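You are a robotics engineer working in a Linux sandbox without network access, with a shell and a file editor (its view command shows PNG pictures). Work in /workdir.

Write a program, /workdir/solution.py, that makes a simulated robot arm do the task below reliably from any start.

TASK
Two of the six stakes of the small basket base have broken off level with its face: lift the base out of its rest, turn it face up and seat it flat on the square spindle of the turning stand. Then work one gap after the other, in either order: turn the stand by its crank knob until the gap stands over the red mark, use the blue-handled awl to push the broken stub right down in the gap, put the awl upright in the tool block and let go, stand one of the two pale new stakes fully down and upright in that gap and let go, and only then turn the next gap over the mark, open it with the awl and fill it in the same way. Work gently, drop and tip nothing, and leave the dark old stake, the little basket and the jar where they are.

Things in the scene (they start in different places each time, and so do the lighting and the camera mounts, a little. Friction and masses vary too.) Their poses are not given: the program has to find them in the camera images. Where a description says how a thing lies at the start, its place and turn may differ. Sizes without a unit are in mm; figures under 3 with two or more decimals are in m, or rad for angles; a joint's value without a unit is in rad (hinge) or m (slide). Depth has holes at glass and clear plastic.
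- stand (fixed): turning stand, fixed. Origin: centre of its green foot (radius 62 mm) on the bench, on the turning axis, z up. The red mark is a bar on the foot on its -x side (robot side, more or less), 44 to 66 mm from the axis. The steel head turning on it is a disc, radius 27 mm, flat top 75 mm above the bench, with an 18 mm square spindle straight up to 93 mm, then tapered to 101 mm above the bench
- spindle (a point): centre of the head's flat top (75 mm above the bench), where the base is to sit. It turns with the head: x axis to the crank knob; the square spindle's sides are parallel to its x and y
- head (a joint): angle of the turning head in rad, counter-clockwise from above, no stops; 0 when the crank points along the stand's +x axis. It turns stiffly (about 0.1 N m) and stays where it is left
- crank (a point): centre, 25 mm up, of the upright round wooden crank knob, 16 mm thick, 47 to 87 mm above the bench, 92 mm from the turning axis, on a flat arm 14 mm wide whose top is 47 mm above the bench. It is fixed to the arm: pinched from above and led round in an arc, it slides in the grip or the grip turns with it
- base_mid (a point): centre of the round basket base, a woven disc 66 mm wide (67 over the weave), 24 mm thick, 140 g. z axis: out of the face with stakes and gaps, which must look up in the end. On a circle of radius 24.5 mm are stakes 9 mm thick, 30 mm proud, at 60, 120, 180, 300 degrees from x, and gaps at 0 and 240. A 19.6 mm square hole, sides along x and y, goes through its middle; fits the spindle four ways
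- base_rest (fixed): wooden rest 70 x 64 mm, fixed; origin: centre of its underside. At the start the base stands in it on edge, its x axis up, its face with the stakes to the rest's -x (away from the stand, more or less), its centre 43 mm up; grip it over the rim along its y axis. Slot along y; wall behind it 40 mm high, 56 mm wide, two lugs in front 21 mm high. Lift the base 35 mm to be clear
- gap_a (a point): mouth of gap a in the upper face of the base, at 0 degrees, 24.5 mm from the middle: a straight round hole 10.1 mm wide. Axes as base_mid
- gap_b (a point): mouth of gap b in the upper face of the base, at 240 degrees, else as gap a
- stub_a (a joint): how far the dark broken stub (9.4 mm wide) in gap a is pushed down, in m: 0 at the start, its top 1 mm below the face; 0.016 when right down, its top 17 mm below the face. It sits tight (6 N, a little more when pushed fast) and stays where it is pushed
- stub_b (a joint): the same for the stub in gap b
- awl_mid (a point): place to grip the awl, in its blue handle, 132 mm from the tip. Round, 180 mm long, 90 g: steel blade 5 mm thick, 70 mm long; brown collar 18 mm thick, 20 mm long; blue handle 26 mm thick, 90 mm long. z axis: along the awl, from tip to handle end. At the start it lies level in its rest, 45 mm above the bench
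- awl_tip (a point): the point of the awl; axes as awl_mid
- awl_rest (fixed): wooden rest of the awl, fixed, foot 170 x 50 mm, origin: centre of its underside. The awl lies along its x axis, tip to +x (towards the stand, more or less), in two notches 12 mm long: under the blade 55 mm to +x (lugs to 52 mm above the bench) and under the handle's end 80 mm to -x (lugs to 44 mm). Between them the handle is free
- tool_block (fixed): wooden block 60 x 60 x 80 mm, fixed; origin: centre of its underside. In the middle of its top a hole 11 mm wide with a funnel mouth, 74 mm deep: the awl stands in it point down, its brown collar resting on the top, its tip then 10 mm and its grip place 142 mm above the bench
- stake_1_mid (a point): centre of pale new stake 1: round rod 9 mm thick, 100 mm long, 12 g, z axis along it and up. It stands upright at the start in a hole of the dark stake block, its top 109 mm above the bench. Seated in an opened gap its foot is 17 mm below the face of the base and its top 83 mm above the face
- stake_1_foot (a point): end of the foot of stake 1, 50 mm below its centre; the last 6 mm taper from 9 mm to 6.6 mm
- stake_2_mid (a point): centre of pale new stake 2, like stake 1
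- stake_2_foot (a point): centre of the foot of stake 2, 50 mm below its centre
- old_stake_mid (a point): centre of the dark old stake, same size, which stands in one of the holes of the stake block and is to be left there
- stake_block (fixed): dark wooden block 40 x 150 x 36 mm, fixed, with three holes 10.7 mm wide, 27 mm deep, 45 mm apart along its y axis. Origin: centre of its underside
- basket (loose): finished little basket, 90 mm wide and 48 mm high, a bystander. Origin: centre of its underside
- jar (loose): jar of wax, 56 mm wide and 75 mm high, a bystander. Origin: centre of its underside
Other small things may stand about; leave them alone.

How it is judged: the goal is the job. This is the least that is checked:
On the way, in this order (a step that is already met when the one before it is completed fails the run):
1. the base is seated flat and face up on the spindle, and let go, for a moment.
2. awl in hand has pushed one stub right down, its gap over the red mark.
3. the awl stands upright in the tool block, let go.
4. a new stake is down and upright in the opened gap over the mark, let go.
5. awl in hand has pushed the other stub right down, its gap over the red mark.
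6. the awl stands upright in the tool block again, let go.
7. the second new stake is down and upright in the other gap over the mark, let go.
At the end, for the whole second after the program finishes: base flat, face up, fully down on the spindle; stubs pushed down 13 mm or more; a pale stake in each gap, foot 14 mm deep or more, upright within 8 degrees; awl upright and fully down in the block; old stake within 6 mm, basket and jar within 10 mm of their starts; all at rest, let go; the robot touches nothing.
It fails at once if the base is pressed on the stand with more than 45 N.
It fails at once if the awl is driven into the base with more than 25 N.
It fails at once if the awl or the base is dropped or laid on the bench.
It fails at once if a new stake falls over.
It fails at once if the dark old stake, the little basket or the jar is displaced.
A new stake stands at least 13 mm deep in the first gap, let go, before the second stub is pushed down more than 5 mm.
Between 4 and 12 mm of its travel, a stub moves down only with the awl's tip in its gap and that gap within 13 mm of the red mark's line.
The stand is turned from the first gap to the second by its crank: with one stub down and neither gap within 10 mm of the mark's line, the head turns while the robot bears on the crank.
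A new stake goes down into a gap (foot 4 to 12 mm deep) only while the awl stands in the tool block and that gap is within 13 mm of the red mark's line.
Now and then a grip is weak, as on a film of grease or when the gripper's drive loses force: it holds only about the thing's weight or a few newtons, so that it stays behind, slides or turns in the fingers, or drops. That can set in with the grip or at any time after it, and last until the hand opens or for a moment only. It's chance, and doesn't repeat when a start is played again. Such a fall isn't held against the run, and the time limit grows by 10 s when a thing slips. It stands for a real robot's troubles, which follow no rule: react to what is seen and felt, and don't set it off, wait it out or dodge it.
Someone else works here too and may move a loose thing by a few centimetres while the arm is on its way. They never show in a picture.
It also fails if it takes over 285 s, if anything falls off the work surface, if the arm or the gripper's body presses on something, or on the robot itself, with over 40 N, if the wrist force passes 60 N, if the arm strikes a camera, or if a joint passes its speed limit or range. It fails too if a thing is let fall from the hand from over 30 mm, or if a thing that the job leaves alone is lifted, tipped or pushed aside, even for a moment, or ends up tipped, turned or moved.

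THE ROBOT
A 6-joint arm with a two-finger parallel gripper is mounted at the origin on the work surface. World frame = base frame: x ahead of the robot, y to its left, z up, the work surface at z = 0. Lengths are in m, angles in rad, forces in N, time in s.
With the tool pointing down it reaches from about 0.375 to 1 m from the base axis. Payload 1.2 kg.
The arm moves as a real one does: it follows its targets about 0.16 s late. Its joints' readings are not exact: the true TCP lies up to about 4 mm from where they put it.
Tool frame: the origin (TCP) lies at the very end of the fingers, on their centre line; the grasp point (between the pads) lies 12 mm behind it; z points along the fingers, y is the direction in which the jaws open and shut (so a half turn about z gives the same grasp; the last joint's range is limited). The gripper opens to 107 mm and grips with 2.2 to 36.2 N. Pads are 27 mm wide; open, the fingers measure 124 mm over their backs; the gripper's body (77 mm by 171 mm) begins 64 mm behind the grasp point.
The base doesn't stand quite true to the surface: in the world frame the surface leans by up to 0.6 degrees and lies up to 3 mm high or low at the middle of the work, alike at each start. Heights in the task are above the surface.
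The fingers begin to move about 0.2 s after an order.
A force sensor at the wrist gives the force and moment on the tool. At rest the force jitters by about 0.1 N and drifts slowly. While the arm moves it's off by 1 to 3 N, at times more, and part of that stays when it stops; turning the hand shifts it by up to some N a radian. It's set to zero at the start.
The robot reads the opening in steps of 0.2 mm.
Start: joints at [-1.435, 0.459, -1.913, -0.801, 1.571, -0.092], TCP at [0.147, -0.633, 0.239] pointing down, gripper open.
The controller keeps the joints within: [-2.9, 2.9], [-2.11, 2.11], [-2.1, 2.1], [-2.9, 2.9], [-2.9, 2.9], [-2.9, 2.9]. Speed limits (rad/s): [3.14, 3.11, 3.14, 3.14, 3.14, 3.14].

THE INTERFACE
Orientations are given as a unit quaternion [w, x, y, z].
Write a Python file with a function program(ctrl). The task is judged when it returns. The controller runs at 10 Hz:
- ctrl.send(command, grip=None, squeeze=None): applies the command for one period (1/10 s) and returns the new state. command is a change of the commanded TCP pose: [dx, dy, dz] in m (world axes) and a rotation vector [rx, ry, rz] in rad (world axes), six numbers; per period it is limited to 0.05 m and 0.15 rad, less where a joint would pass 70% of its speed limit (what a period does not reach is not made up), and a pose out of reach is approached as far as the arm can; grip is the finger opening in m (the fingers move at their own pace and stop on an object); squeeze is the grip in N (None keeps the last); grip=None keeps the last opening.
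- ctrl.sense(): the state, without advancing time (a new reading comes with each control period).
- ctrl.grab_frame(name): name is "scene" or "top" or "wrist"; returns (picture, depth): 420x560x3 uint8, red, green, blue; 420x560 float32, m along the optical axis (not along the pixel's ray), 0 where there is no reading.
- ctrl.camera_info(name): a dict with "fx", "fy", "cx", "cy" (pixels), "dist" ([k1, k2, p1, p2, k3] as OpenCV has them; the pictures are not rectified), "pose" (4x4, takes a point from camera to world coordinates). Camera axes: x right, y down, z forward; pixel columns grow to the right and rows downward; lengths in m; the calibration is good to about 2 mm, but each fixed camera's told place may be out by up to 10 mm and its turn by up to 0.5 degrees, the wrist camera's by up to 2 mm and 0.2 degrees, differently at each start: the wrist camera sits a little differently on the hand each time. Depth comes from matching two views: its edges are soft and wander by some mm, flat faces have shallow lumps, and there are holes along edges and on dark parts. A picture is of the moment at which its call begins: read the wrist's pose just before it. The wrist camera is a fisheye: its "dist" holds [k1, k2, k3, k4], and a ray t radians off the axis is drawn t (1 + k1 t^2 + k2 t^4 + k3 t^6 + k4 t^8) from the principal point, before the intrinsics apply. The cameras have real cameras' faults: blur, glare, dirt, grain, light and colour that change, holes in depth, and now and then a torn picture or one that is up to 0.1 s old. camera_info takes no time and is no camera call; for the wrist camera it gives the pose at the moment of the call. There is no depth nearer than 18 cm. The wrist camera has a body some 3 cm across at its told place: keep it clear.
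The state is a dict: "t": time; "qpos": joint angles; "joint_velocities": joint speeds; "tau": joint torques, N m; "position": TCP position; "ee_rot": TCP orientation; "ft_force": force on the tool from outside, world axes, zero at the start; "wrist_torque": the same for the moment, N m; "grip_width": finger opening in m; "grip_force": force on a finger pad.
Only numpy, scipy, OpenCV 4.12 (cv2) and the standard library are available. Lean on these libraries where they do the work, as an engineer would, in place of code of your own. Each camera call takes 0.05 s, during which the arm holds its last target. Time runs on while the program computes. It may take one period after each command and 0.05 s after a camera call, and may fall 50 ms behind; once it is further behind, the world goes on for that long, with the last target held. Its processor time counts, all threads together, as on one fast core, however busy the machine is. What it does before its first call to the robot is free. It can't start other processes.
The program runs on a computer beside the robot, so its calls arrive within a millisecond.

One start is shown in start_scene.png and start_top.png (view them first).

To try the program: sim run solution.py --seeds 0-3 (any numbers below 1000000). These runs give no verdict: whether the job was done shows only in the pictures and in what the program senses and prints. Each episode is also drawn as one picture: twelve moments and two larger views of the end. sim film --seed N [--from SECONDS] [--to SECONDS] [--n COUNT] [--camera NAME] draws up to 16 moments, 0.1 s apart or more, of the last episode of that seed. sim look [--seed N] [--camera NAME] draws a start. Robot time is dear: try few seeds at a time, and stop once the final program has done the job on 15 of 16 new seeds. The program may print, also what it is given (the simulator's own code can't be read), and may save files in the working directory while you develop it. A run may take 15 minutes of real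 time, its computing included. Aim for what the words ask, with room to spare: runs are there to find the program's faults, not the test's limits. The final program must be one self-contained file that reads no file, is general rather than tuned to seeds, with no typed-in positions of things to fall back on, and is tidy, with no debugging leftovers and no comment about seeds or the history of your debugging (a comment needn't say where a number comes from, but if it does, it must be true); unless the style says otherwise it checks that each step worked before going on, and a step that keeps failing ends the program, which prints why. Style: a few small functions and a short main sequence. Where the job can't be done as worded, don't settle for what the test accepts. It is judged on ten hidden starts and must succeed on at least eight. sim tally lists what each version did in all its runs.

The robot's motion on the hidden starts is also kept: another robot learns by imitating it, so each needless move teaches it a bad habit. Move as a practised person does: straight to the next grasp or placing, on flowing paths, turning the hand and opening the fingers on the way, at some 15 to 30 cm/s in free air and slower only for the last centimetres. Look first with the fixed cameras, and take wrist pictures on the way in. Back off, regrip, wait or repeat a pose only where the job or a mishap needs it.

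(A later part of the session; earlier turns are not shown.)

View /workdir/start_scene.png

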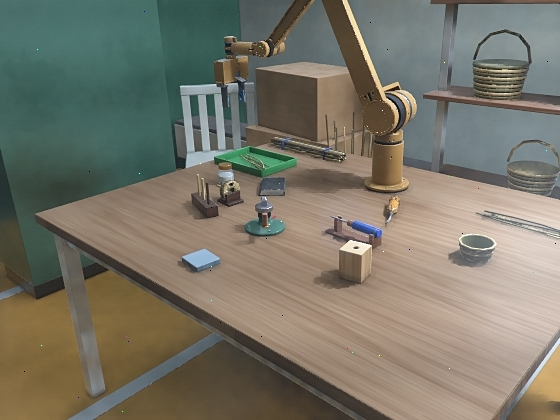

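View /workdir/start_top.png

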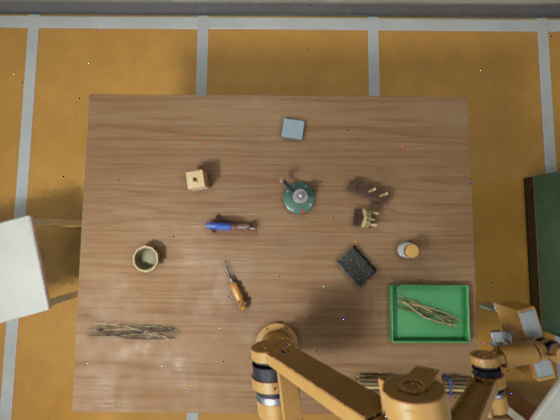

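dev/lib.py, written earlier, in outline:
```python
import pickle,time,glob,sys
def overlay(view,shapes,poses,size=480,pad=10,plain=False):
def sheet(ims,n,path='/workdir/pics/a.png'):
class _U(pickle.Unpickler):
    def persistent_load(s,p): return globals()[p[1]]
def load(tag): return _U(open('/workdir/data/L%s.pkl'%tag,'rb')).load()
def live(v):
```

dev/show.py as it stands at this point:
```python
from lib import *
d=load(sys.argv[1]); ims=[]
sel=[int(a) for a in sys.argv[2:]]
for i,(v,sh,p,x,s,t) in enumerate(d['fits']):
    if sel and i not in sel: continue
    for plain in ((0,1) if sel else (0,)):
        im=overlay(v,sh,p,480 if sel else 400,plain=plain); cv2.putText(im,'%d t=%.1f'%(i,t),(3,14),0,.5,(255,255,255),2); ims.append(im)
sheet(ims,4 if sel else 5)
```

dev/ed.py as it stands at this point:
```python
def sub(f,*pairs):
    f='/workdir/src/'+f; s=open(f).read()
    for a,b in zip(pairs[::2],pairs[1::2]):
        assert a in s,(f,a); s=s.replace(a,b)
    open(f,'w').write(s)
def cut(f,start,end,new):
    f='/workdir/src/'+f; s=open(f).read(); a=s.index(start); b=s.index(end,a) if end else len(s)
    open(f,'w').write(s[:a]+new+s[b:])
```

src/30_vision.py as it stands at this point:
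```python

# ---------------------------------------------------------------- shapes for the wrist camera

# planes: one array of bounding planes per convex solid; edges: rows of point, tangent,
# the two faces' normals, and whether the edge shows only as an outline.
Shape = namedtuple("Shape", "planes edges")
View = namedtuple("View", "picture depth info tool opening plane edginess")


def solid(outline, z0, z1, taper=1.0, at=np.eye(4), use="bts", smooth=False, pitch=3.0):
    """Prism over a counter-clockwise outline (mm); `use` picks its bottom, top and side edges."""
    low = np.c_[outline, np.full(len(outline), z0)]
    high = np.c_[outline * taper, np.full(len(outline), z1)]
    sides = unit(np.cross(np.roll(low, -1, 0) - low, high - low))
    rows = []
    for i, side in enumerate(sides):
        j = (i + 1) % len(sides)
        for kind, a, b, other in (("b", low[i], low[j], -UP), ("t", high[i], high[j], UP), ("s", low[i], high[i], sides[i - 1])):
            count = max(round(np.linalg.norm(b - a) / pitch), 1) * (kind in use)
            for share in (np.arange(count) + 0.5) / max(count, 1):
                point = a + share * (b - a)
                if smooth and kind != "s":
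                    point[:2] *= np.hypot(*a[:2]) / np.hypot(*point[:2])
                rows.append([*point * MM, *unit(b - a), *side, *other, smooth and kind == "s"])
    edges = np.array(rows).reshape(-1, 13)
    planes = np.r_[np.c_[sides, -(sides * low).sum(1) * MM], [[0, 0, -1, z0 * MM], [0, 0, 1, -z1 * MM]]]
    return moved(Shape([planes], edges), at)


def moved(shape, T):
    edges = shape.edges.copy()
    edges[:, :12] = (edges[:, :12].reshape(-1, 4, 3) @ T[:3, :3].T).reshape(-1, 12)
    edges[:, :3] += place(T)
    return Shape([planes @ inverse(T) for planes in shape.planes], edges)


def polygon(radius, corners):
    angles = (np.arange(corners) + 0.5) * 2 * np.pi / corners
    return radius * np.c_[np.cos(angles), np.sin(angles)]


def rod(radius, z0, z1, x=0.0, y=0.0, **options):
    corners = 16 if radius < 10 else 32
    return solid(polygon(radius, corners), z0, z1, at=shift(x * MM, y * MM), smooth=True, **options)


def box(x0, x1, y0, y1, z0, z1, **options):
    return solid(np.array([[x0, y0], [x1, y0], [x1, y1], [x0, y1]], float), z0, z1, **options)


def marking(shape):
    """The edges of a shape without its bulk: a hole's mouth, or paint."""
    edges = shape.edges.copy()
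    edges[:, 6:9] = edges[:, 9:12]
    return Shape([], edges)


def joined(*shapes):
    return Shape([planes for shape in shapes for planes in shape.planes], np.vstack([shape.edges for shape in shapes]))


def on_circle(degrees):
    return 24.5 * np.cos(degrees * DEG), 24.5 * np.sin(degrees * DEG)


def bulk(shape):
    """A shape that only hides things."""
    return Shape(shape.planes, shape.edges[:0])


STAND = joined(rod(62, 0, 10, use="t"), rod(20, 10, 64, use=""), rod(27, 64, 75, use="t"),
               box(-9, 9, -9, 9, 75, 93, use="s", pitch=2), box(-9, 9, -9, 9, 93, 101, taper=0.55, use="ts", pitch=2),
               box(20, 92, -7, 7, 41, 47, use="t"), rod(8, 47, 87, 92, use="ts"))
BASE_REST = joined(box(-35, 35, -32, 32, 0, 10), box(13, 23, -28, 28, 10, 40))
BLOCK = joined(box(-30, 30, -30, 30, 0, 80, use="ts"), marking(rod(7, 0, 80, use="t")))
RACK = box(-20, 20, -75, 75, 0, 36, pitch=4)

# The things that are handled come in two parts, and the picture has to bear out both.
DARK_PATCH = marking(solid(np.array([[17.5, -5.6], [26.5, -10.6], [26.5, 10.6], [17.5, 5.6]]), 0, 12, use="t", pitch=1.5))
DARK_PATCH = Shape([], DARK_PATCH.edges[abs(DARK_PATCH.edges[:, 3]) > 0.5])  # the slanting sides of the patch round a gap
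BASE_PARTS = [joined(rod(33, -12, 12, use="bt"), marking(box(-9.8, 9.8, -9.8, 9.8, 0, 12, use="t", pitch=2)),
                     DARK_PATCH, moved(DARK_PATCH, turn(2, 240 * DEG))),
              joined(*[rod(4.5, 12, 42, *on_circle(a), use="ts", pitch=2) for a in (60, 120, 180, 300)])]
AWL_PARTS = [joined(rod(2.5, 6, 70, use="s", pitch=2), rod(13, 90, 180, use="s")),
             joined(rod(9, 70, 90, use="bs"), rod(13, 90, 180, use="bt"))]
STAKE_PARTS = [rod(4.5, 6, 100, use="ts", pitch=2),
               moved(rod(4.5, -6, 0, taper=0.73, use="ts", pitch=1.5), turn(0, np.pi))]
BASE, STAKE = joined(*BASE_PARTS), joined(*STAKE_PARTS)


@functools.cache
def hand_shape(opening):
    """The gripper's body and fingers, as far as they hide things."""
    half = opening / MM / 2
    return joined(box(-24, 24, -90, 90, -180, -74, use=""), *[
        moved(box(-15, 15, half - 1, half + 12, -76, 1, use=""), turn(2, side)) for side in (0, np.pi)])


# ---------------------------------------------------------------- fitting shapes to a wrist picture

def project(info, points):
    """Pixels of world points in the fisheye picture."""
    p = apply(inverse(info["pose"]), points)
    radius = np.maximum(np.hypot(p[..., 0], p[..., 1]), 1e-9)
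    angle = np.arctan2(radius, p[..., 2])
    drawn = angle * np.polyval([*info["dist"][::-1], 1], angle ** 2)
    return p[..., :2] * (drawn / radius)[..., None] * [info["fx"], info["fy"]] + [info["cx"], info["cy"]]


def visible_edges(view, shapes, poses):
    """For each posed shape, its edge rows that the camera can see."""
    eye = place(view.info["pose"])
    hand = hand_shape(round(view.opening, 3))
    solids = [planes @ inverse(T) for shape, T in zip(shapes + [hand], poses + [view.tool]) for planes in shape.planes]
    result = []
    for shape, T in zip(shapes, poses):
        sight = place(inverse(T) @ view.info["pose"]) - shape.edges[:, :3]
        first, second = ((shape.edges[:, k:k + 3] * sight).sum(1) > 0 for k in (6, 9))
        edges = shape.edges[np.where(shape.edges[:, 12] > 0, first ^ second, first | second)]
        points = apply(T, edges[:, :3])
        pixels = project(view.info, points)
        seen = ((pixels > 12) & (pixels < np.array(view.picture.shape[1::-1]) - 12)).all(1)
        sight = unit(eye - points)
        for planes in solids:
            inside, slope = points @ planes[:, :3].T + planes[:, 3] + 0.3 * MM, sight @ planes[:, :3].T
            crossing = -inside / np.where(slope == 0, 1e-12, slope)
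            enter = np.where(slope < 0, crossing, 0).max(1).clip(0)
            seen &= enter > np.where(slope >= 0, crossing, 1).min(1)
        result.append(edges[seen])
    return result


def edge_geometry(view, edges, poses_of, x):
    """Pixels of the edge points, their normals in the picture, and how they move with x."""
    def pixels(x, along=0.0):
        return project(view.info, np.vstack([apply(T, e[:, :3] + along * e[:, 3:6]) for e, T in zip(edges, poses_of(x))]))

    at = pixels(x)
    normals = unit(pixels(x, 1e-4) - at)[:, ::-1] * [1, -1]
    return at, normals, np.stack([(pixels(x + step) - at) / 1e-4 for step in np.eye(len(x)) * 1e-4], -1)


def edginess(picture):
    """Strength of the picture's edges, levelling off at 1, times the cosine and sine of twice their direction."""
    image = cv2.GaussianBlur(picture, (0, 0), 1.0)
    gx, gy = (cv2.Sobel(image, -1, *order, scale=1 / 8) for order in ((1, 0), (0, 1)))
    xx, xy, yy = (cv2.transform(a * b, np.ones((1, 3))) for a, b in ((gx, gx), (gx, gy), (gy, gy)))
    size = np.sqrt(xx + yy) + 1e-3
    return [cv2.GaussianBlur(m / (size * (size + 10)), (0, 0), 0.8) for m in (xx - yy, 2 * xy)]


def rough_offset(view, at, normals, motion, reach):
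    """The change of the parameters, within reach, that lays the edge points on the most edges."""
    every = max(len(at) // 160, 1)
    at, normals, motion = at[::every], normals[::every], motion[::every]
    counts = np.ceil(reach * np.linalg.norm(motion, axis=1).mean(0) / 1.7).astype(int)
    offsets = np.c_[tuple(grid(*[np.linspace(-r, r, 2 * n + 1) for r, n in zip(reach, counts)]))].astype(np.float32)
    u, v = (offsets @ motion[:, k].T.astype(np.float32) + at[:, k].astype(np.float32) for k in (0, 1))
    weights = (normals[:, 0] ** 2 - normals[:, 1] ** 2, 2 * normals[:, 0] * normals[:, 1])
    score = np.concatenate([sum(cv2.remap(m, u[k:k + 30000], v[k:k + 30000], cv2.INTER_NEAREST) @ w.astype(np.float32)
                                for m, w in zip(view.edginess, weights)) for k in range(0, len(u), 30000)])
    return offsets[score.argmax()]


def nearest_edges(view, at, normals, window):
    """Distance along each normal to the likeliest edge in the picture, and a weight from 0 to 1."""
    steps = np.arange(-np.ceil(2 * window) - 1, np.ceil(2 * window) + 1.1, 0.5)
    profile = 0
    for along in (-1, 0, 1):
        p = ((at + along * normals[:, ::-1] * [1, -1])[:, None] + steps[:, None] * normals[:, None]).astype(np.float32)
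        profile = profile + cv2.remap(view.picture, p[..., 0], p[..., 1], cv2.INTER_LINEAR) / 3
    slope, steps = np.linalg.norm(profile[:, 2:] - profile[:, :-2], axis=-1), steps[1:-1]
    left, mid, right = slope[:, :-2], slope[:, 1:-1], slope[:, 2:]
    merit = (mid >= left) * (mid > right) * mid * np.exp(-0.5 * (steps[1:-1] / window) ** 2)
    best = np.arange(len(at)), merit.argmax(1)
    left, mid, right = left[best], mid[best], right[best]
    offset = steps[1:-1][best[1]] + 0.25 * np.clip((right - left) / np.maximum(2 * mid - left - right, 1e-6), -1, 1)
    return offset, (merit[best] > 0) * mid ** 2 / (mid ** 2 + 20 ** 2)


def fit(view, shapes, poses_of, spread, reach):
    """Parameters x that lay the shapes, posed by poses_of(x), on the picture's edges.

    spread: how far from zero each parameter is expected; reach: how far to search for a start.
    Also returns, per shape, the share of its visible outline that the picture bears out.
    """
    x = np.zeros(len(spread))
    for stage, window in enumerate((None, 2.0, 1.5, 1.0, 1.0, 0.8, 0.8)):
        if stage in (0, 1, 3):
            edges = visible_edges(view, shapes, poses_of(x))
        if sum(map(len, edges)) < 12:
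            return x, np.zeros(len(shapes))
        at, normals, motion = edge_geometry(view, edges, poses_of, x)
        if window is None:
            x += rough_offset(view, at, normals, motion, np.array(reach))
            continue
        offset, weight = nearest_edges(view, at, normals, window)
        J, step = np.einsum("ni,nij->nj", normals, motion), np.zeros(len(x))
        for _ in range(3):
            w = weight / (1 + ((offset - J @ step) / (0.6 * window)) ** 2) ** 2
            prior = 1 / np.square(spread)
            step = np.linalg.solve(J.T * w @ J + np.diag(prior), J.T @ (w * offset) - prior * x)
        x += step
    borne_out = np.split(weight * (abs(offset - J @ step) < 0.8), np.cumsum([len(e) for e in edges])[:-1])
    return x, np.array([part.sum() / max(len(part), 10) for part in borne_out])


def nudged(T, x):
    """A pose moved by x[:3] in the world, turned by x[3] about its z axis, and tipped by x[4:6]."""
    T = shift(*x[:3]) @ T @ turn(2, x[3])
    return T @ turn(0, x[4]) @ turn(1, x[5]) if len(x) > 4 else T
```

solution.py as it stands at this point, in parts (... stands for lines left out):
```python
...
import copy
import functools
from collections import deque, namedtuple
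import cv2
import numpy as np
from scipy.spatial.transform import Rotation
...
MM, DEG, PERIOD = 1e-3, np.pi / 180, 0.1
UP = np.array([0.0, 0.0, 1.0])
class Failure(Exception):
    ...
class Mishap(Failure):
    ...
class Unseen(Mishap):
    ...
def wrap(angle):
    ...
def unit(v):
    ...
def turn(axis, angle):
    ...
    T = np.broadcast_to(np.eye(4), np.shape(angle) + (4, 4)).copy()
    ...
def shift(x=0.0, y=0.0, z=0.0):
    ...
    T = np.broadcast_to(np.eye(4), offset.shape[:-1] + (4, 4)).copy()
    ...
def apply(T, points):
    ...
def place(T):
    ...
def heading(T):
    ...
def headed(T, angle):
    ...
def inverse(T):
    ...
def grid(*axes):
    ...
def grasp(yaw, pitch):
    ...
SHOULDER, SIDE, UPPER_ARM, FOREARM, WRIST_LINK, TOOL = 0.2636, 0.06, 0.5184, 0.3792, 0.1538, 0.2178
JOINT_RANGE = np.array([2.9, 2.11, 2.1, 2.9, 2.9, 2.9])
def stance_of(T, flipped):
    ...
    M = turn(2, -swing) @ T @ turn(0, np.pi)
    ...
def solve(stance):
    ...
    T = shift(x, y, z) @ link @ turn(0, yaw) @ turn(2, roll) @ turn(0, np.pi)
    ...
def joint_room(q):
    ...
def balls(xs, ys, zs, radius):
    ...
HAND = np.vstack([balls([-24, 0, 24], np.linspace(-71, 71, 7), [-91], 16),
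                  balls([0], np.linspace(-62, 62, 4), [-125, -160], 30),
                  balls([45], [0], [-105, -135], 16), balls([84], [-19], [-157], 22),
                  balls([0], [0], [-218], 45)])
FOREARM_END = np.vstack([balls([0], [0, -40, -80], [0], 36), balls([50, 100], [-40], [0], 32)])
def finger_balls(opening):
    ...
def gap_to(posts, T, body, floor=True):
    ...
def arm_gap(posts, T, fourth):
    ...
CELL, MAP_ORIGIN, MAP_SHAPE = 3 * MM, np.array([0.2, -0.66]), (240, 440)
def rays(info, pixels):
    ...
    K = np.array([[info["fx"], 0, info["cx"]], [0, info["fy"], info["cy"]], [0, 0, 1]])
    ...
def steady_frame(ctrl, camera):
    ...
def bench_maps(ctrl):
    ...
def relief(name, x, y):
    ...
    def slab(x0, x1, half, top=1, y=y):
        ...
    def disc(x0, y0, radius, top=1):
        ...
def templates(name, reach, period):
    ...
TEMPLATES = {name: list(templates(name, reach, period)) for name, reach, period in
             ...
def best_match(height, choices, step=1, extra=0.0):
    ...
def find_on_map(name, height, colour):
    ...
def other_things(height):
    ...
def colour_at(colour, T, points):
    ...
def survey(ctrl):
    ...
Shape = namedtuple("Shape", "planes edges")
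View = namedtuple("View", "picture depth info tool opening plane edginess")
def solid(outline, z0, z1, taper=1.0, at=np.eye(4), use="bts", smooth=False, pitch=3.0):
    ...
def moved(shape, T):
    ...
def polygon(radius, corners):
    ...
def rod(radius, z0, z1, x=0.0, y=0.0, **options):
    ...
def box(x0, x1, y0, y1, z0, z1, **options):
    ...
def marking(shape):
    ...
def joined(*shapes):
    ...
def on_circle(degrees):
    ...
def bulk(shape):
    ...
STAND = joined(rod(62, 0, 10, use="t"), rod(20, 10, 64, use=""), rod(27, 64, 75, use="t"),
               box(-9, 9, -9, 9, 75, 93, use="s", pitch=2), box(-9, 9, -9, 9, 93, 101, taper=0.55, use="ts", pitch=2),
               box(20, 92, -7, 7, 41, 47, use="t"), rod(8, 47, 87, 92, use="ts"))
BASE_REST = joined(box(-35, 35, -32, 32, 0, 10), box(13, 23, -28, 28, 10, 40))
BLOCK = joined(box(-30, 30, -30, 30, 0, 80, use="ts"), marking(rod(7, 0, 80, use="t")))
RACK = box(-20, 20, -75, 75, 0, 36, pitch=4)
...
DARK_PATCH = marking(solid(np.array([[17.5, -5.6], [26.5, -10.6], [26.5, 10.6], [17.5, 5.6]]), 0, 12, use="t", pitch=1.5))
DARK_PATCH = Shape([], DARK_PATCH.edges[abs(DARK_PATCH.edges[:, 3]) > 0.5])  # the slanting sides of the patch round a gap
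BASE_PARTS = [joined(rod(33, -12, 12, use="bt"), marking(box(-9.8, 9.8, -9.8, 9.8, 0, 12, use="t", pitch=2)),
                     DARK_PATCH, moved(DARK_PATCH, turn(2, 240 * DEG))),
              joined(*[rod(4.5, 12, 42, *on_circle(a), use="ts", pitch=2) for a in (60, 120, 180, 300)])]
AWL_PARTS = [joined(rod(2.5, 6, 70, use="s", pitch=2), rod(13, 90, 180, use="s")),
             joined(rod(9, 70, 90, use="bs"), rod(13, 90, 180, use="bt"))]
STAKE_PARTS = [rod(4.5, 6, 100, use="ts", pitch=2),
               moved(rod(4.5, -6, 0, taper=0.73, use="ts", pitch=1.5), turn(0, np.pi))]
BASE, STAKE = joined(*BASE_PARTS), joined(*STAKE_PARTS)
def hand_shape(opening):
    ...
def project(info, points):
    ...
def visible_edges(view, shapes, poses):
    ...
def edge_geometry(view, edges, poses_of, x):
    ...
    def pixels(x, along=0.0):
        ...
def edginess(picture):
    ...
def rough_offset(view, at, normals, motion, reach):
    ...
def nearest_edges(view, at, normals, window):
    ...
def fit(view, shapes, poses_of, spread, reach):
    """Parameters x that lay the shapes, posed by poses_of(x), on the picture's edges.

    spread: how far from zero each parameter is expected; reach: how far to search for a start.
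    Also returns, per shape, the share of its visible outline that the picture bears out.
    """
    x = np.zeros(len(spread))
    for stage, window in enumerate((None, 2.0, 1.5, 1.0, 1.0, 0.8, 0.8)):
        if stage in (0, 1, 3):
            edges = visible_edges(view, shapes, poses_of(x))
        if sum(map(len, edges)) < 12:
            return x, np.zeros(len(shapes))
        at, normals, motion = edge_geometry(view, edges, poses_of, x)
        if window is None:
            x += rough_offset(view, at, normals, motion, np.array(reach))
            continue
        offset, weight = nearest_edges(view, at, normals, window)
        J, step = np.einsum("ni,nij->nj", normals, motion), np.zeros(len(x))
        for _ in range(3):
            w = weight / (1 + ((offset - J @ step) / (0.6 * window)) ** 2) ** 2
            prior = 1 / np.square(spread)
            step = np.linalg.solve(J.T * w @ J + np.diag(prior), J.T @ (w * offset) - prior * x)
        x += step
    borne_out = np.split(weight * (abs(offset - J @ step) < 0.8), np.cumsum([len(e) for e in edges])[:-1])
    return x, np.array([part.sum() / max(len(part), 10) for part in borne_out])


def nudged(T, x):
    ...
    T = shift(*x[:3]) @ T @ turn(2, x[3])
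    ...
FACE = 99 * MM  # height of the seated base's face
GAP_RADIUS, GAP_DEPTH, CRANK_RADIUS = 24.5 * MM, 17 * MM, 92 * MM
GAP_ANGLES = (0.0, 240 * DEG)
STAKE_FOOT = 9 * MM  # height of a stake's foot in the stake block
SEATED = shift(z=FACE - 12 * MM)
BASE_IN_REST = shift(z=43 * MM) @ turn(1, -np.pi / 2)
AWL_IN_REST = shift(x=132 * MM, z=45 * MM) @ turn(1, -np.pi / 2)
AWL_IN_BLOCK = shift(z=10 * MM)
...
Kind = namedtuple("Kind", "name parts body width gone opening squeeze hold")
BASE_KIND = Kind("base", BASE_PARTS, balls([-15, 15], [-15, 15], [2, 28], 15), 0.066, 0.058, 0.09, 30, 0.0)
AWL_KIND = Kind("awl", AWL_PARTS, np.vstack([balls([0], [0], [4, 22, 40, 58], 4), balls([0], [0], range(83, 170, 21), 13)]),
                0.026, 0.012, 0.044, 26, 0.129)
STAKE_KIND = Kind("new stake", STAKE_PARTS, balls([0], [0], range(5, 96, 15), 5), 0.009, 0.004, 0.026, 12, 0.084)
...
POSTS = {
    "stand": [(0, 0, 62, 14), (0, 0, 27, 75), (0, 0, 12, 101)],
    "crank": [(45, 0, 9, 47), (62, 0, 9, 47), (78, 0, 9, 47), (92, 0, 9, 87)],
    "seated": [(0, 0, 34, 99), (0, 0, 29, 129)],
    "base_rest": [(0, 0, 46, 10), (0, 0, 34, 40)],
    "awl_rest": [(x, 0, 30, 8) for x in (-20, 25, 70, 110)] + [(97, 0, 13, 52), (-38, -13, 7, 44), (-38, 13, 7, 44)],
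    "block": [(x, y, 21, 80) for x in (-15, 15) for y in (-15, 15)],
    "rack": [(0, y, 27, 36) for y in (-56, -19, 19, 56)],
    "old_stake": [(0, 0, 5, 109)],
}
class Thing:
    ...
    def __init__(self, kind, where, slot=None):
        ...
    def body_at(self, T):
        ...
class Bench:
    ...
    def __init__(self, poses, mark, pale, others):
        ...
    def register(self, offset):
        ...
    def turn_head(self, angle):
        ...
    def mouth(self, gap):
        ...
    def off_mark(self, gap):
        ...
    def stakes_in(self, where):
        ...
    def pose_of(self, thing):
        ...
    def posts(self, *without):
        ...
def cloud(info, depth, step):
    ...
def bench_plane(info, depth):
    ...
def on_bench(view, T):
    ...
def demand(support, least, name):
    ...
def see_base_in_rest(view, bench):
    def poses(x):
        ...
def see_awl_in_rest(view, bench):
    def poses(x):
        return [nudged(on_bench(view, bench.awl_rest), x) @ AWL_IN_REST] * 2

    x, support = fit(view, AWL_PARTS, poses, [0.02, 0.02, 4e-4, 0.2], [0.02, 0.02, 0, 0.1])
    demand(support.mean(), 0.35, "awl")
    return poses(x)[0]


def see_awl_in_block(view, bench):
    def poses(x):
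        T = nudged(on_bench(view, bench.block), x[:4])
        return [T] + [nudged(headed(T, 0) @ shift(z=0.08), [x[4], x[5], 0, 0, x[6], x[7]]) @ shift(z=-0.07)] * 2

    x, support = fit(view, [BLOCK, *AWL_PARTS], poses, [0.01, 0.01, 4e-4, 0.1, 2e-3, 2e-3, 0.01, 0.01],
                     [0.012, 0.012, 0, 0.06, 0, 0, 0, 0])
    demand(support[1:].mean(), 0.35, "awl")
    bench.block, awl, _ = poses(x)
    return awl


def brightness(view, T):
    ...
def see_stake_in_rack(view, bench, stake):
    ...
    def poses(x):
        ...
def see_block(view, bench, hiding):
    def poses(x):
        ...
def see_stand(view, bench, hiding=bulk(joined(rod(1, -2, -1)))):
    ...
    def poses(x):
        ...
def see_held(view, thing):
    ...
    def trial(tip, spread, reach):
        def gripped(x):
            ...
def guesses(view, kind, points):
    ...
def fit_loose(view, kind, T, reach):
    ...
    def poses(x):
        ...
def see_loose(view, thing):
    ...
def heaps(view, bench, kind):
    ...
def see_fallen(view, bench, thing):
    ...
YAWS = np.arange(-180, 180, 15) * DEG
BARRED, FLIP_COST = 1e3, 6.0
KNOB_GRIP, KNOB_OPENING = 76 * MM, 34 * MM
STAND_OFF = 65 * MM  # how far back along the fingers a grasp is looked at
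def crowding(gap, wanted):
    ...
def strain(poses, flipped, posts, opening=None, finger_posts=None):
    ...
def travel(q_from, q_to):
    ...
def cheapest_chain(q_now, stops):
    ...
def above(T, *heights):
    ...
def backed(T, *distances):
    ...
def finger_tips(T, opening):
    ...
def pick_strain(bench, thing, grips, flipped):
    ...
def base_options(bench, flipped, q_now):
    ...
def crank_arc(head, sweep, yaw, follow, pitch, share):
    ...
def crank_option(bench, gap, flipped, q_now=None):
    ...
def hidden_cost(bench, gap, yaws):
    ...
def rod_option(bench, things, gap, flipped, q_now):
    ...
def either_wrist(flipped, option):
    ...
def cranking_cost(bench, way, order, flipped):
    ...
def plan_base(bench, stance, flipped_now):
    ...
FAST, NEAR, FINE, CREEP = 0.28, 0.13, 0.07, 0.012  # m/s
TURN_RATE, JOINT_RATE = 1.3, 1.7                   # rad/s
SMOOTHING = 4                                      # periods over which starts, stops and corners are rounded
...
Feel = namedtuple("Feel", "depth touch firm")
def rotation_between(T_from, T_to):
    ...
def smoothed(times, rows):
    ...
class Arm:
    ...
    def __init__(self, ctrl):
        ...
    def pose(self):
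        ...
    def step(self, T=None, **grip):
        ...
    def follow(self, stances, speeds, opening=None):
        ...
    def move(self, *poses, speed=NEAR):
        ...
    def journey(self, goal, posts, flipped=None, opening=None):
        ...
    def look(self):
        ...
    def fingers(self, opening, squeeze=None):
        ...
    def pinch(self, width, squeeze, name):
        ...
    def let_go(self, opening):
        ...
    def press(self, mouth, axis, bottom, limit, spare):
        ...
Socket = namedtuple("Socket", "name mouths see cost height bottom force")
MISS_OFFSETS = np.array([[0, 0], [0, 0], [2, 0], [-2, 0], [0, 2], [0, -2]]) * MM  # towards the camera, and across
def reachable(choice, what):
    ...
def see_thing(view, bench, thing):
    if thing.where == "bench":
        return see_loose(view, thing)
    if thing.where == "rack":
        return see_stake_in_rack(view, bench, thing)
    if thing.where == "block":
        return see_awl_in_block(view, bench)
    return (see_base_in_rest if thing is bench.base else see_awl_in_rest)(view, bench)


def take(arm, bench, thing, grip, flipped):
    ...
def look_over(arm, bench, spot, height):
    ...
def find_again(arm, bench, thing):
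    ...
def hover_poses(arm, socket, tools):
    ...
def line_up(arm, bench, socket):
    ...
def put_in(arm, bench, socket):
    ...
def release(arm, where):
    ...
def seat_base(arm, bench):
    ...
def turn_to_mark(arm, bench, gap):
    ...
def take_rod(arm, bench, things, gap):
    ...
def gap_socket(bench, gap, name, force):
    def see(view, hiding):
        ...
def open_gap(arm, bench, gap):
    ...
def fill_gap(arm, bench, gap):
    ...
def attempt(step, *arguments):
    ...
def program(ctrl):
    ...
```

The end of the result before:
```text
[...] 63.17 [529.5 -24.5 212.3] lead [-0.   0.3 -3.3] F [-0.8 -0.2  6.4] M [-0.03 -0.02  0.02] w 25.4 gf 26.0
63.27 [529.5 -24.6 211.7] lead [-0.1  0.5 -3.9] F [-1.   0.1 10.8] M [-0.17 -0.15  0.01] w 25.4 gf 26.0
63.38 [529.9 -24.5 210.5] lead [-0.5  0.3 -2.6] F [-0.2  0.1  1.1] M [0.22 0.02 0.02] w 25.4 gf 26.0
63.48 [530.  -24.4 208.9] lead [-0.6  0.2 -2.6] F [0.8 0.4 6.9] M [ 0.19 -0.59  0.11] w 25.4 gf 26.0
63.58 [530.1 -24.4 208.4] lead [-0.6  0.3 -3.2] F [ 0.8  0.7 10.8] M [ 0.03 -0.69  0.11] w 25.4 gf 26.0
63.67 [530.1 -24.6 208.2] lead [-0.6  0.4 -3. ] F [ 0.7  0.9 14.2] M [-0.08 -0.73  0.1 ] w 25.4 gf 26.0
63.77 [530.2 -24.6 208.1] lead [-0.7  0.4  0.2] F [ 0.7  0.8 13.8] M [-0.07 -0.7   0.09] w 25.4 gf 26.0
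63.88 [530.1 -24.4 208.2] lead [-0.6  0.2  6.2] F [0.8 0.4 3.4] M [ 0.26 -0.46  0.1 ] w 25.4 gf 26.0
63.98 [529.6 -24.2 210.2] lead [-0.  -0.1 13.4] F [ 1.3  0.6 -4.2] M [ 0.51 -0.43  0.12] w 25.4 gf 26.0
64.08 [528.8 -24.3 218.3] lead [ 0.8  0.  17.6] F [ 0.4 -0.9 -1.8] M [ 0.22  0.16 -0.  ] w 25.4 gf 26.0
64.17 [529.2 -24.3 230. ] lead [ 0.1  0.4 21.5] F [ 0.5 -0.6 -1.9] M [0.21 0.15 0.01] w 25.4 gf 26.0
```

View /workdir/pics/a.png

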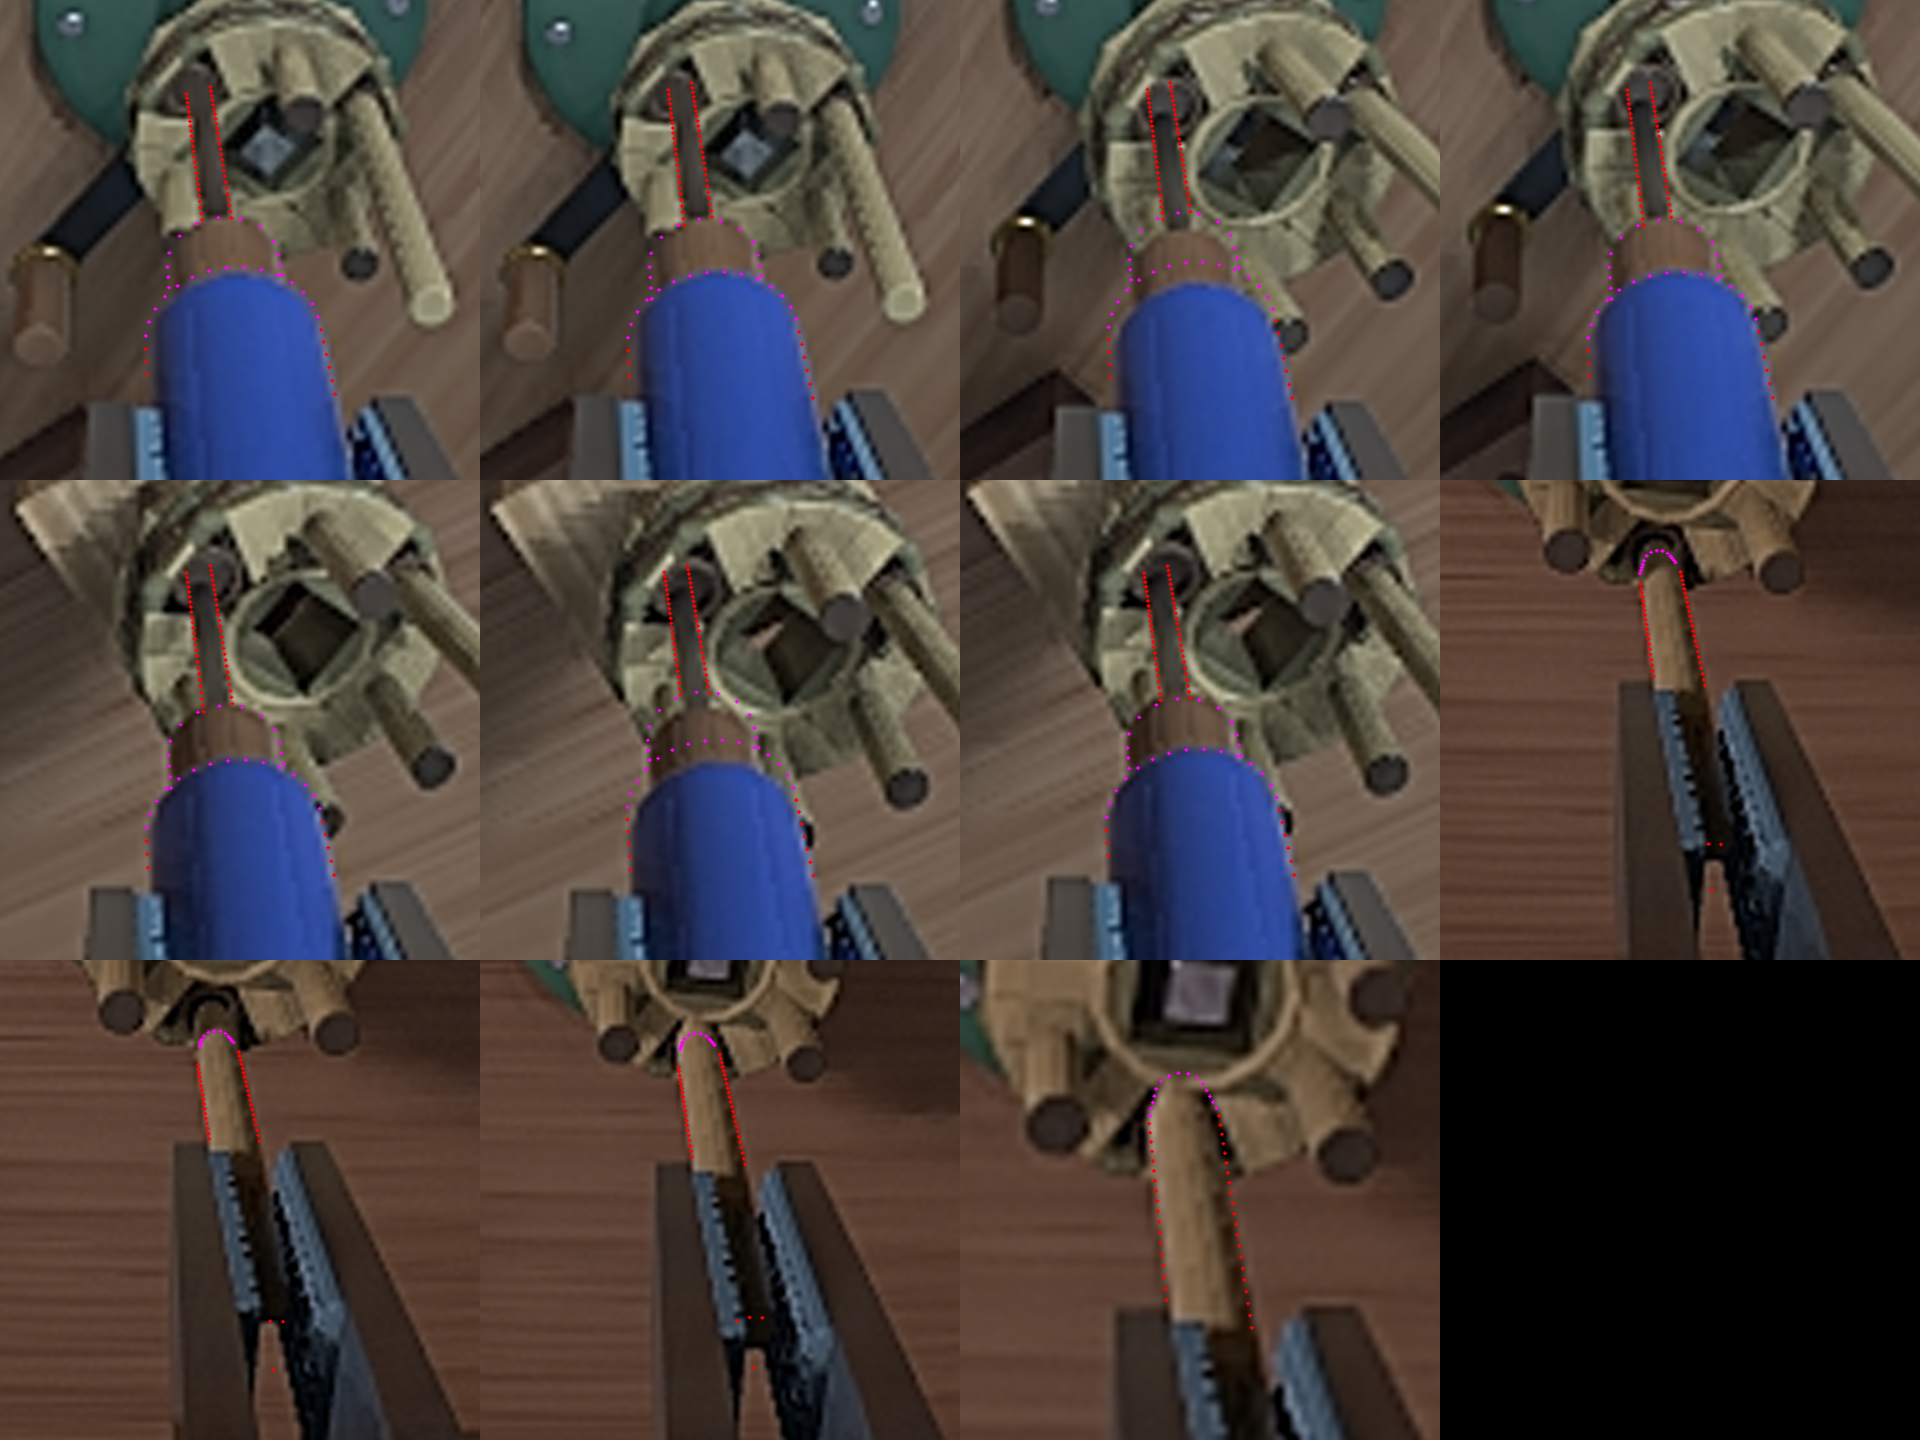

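```bash
cd /workdir; export OMP_NUM_THREADS=1; cat > dev/tex2.py <<'E'
from lib import *
ims=[]
for kind,L,W in (('awl',190,18),('stake',110,9)):
 for sel in ('pick','held'):
  acc=0;n=0
  for f in glob.glob('data/L*.pkl'):
    d=load(f[6:12]); first=True
    for name,t,a,v in d['calls']:
        F=[x for x in d['fits'] if x[0] is v]
        if sel=='pick' and name==('see_awl_in_rest' if kind=='awl' else 'see_stake_in_rack'): T=F[0][2][1]
        elif sel=='held' and name=='see_held' and kind in a[0].kind.name and first: T=F[0][2][0]; first=False
        else: continue
        e=place(v.info['pose']-T); side=unit(np.cross(T[:3,2],e))
        Z,Y=np.meshgrid(np.linspace(-5,L-5,1900)*MM,np.linspace(-W,W,int(2*W*1900/L))*MM)
        P=place(T)+Z[...,None]*T[:3,2]+Y[...,None]*side; uv=project(v.info,P).astype(np.float32)
        im=cv2.remap(v.picture.astype(np.float32),uv[...,0],uv[...,1],cv2.INTER_CUBIC); acc=acc+im/im.mean(); n+=1
  im=(acc/n*120).clip(0,255).astype(np.uint8)[...,::-1].copy(); s=1900/L; h=len(im)//2
  prof=[(0,2.5),(70,2.5),(70,9),(90,9),(90,13),(180,13),(180,0)] if kind=='awl' else [(0,0),(0,3.3),(6,4.5),(100,4.5),(100,0)]
  for sg in (1,-1): cv2.polylines(im,[np.array([((z+5)*s,h+sg*r*s) for z,r in prof],np.int32)],False,(0,255,0),1)
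  ims.append(im); print(n)
cv2.imwrite('pics/a.png',np.vstack(ims))
E
python3 dev/tex2.py
```

View /workdir/pics/a.png

```text
4
4
6
4
```

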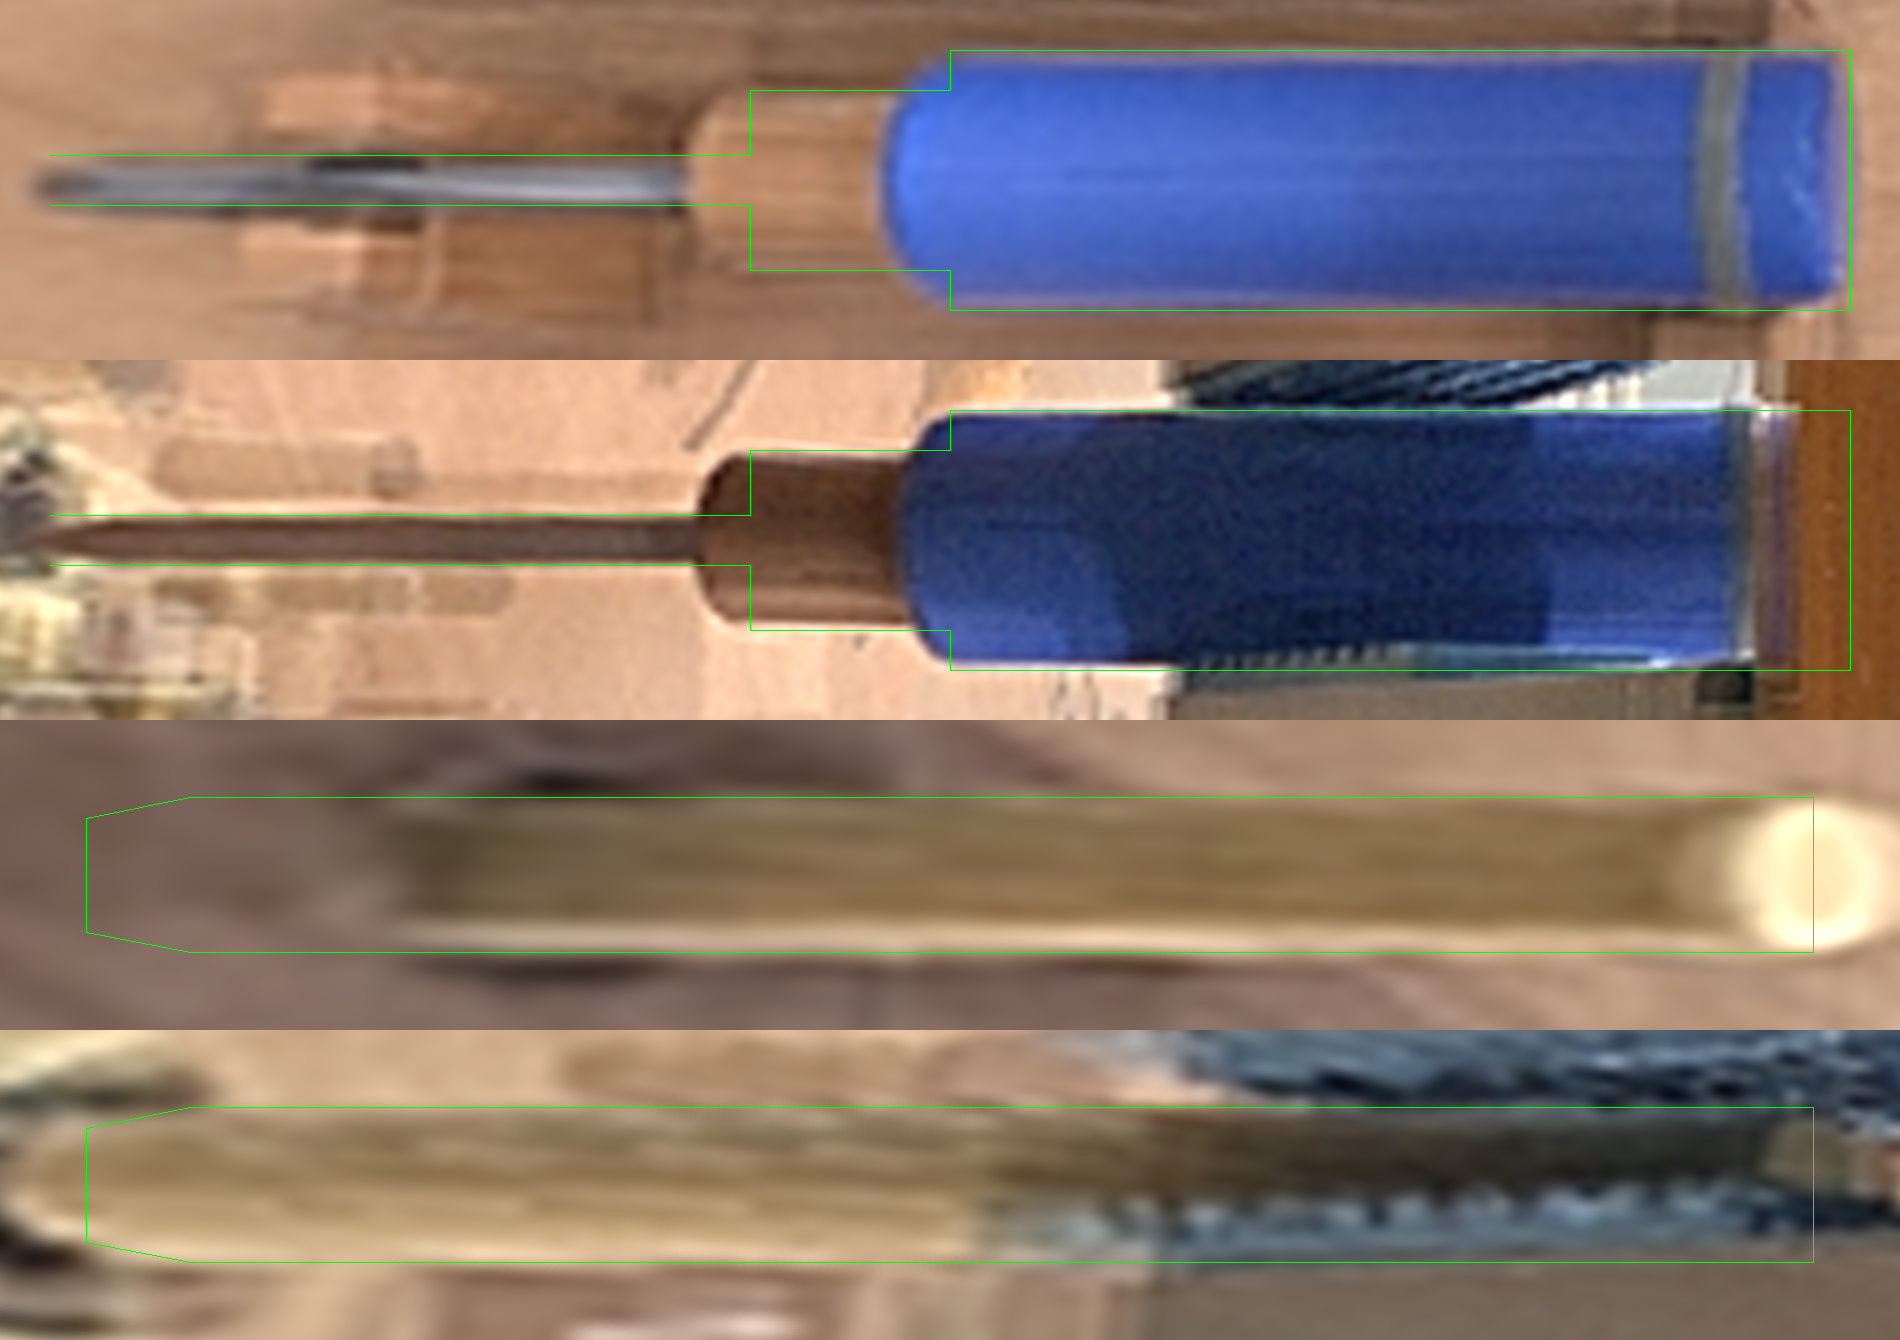

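```bash
cd /workdir; export OMP_NUM_THREADS=1; cat > dev/calib.py <<'E'
from lib import *
import lib
D=[load(f[6:12]) for f in glob.glob('data/L*.pkl')]
def collect(test):
    out=[]
    for d in D:
        seen=set()
        for name,t,a,v in d['calls']:
            F=[x for x in d['fits'] if x[0] is v and x[5]==t]
            r=test(name,a,F,seen)
            if r is not None: out.append((live(v),r))
    return out
def score(data,parts,free):
    s=[]
    for v,T in data:
        if not isinstance(T,list): T=[T]*len(parts)
        x=np.zeros(4)
        for it in range(3):
            P=lambda x:[shift(*x[:3])@t@turn(0,x[3]) for t in T]
            if it==0: ed=visible_edges(v,parts,P(x))
            at,n,m=edge_geometry(v,ed,P,x); o,w=nearest_edges(v,at,n,1.0); J=np.einsum('ni,nij->nj',n,m); ww=w/(1+(o/.6)**2)**2; pr=1/np.square(free)
            x=x+np.linalg.solve(J.T*ww@J+np.diag(pr),J.T@(ww*o)-pr*x)
        s.append(np.mean(w*np.exp(-(o/.6)**2)))
    return np.mean(s)
def tune(name,data,make,p,steps,free=(1e-3,1e-3,5e-4,.005)):
    p=np.array(p,float); best=score(data,make(*p),free); print(name,len(data),round(best,3))
    for k in (1,1,.5):
        for i in range(len(p)):
            for sg in (1,-1):
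                for _ in range(4):
                    q=p.copy();q[i]+=sg*k*steps[i];s=score(data,make(*q),free)
                    if s>best+1e-4: best,p=s,q
                    else: break
    print(p,round(best,3))
def awl(name,a,F,seen):
    if name in('see_awl_in_rest','see_awl_in_block'): return F[0][2][-1]
    if name=='see_held' and a[0].kind.name=='awl' and (k:=round(a[0].pose[2,2],1)) not in seen: seen.add(k); return F[0][2][0]
tune('awl',collect(awl),lambda rb,rc,zc,rh,zh,ze,rt,zt:[joined(rod(rb,zt,zc,use='s',pitch=2),rod(rh,zh,ze),rod(rc,zc,zh,use='bs'),moved(rod(rb,-zt,0,taper=rt/rb,use='ts',pitch=1.5),turn(0,np.pi)))],[2.4,8.4,70,12.4,90,179,1,8],[.1,.2,.5,.2,.5,.5,.3,1])
def stake(name,a,F,seen):
    if name=='see_held' and 'stake' in a[0].kind.name and (k:=a[0].gap) not in seen: seen.add(k); return F[0][2][0]
tune('stake',collect(stake),lambda r,t,z:[joined(rod(r,6,100,use='ts',pitch=2),moved(rod(r,-6,-z,taper=t,use='ts',pitch=1.5),turn(0,np.pi)))],[4.5,.73,0],[.1,.05,.5],(2e-4,2e-3,2e-4,.003))
def stand(name,a,F,seen):
    if name=='see_stand' and F[-1][4][0]>.4 and len(seen)<5: seen.add(len(seen)); p=F[-1][2]; return [p[0],p[2] if len(p)>2 else p[0]@shift(z=1)]
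def mk(rf,zf,rr,zb,rs,zs,rk,zk):
    return [joined(rod(rf,0,zf,use='t'),rod(20,10,64,use=''),rod(27,64,75,use='t'),box(20,92,-7,7,41,47,use='t'),rod(rk,47,zk,92,use='ts')),
      moved(joined(rod(rr,zb,12,use='bt'),marking(box(-9.8,9.8,-9.8,9.8,0,12,use='t',pitch=2)),DARK_PATCH,moved(DARK_PATCH,turn(2,240*DEG)),*[rod(rs,12,zs,*on_circle(a),use='ts',pitch=2) for a in (60,120,180,300)]),SEATED)]
tune('stand',collect(stand),mk,[62,10,33,-12,4.5,42,8,87],[.4,1,.3,1,.1,.5,.2,.5],(1e-3,1e-3,5e-4,.001))
E
python3 dev/calib.py;  python3 dev/show.py 056923 1 3
```

View /workdir/pics/a.png

```text
awl 14 0.51
[  2.4    8.7   69.25  12.7   90.75 178.     1.15   7.5 ] 0.559
stake 6 0.756
[4.5  0.73 0.  ] 0.756
stand 20 0.457
[ 60.8    9.    33.3  -11.5    4.5   41.75   7.8   87.  ] 0.499
```

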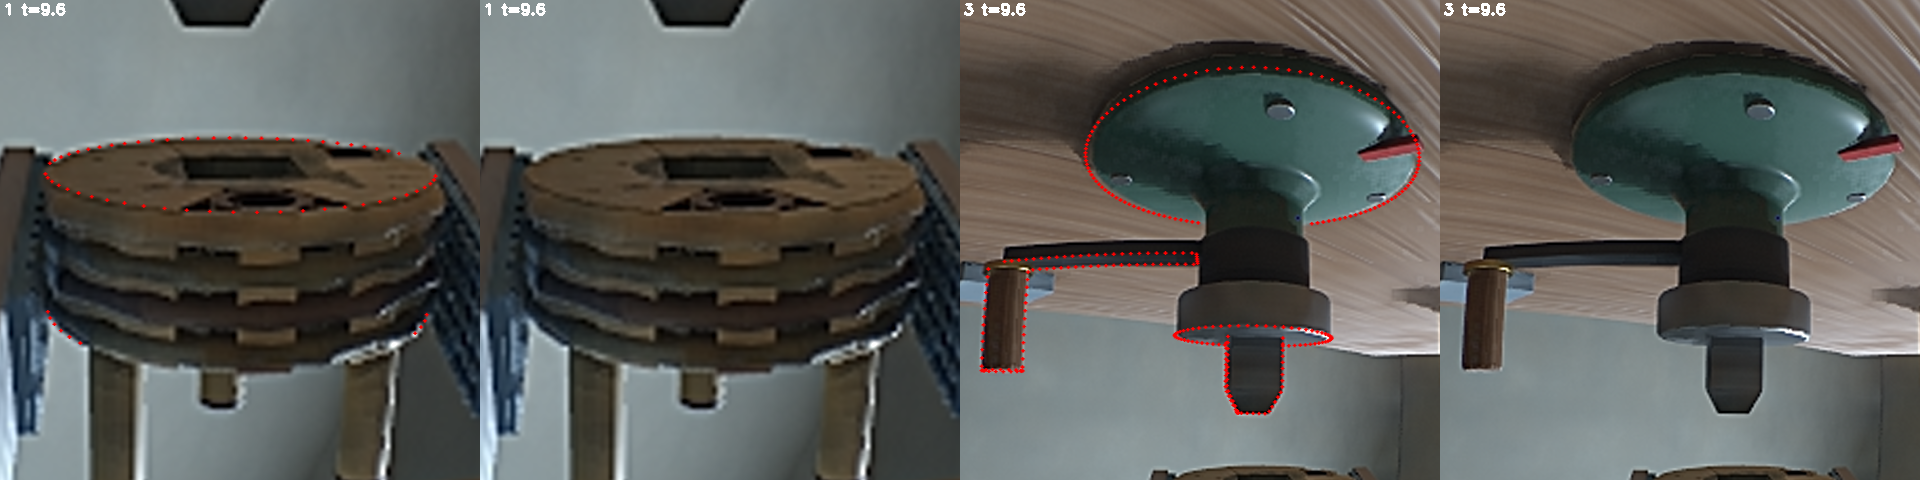

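```bash
cd /workdir/dev; export OMP_NUM_THREADS=1; cat > calib2.py <<'E'
exec(open('/workdir/dev/calib.py').read().split("def awl(")[0])
def stand(name,a,F,seen):
    if name=='see_stand' and F[-1][4][0]>.4 and len(seen)<4: seen.add(len(seen)); p=F[-1][2]; return [p[0],p[2] if len(p)>2 else p[0]@shift(z=1)]
def mk(rb,rf,zf,zh,rh,z0,za):
    return [joined(rod(rb,0,zf,taper=rf/rb,use='bt'),rod(15,zf,z0,use=''),rod(rh,z0,zh,use='s'),rod(27,zh,75),box(20,92,-7,7,za,47,use='bt'),rod(8,47,87,92,use='ts'),box(-9, 9, -9, 9, 75, 93, use="s", pitch=2), box(-9, 9, -9, 9, 93, 101, taper=0.55, use="ts", pitch=2)),
      moved(BASE,SEATED)]
tune('stand',collect(stand),mk,[62,60.8,9,63,19,38,41],[.4,.4,1,1,.7,2,1],(2e-3,2e-3,5e-4,.001))
E
python3 - <<'E'
from ed import *
cut('30_vision.py','    return joined(box(-24, 24','\n\n\n# ----','''    finger = joined(box(-15, 15, half - 1, half + 12, -76, 1, use=""), box(-20, 20, half - 1, half + 45, -97, -70, use=""))
    return joined(box(-24, 24, -90, 90, -180, -96, use=""), finger, moved(finger, turn(2, np.pi)))''')
cut('30_vision.py','AWL_PARTS =','STAKE_PARTS','''AWL_PARTS = [joined(rod(2.4, 7.5, 70, use="s", pitch=2), rod(12.6, 90.5, 178, use="s")),
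             joined(moved(rod(2.4, -7.5, 0, taper=0.45, use="ts", pitch=1.5), turn(0, np.pi)),
                    rod(8.6, 69.5, 90.5, use="bs"), rod(12.6, 90.5, 178, use="bt"))]
''')
sub('30_vision.py','rod(33, -12, 12','rod(33.2, -11.7, 12')
E
cd ..; python3 dev/calib2.py
```

```text
stand 16 0.458
[58.8 60.8  9.  62.  19.7 44.  42. ] 0.486
```

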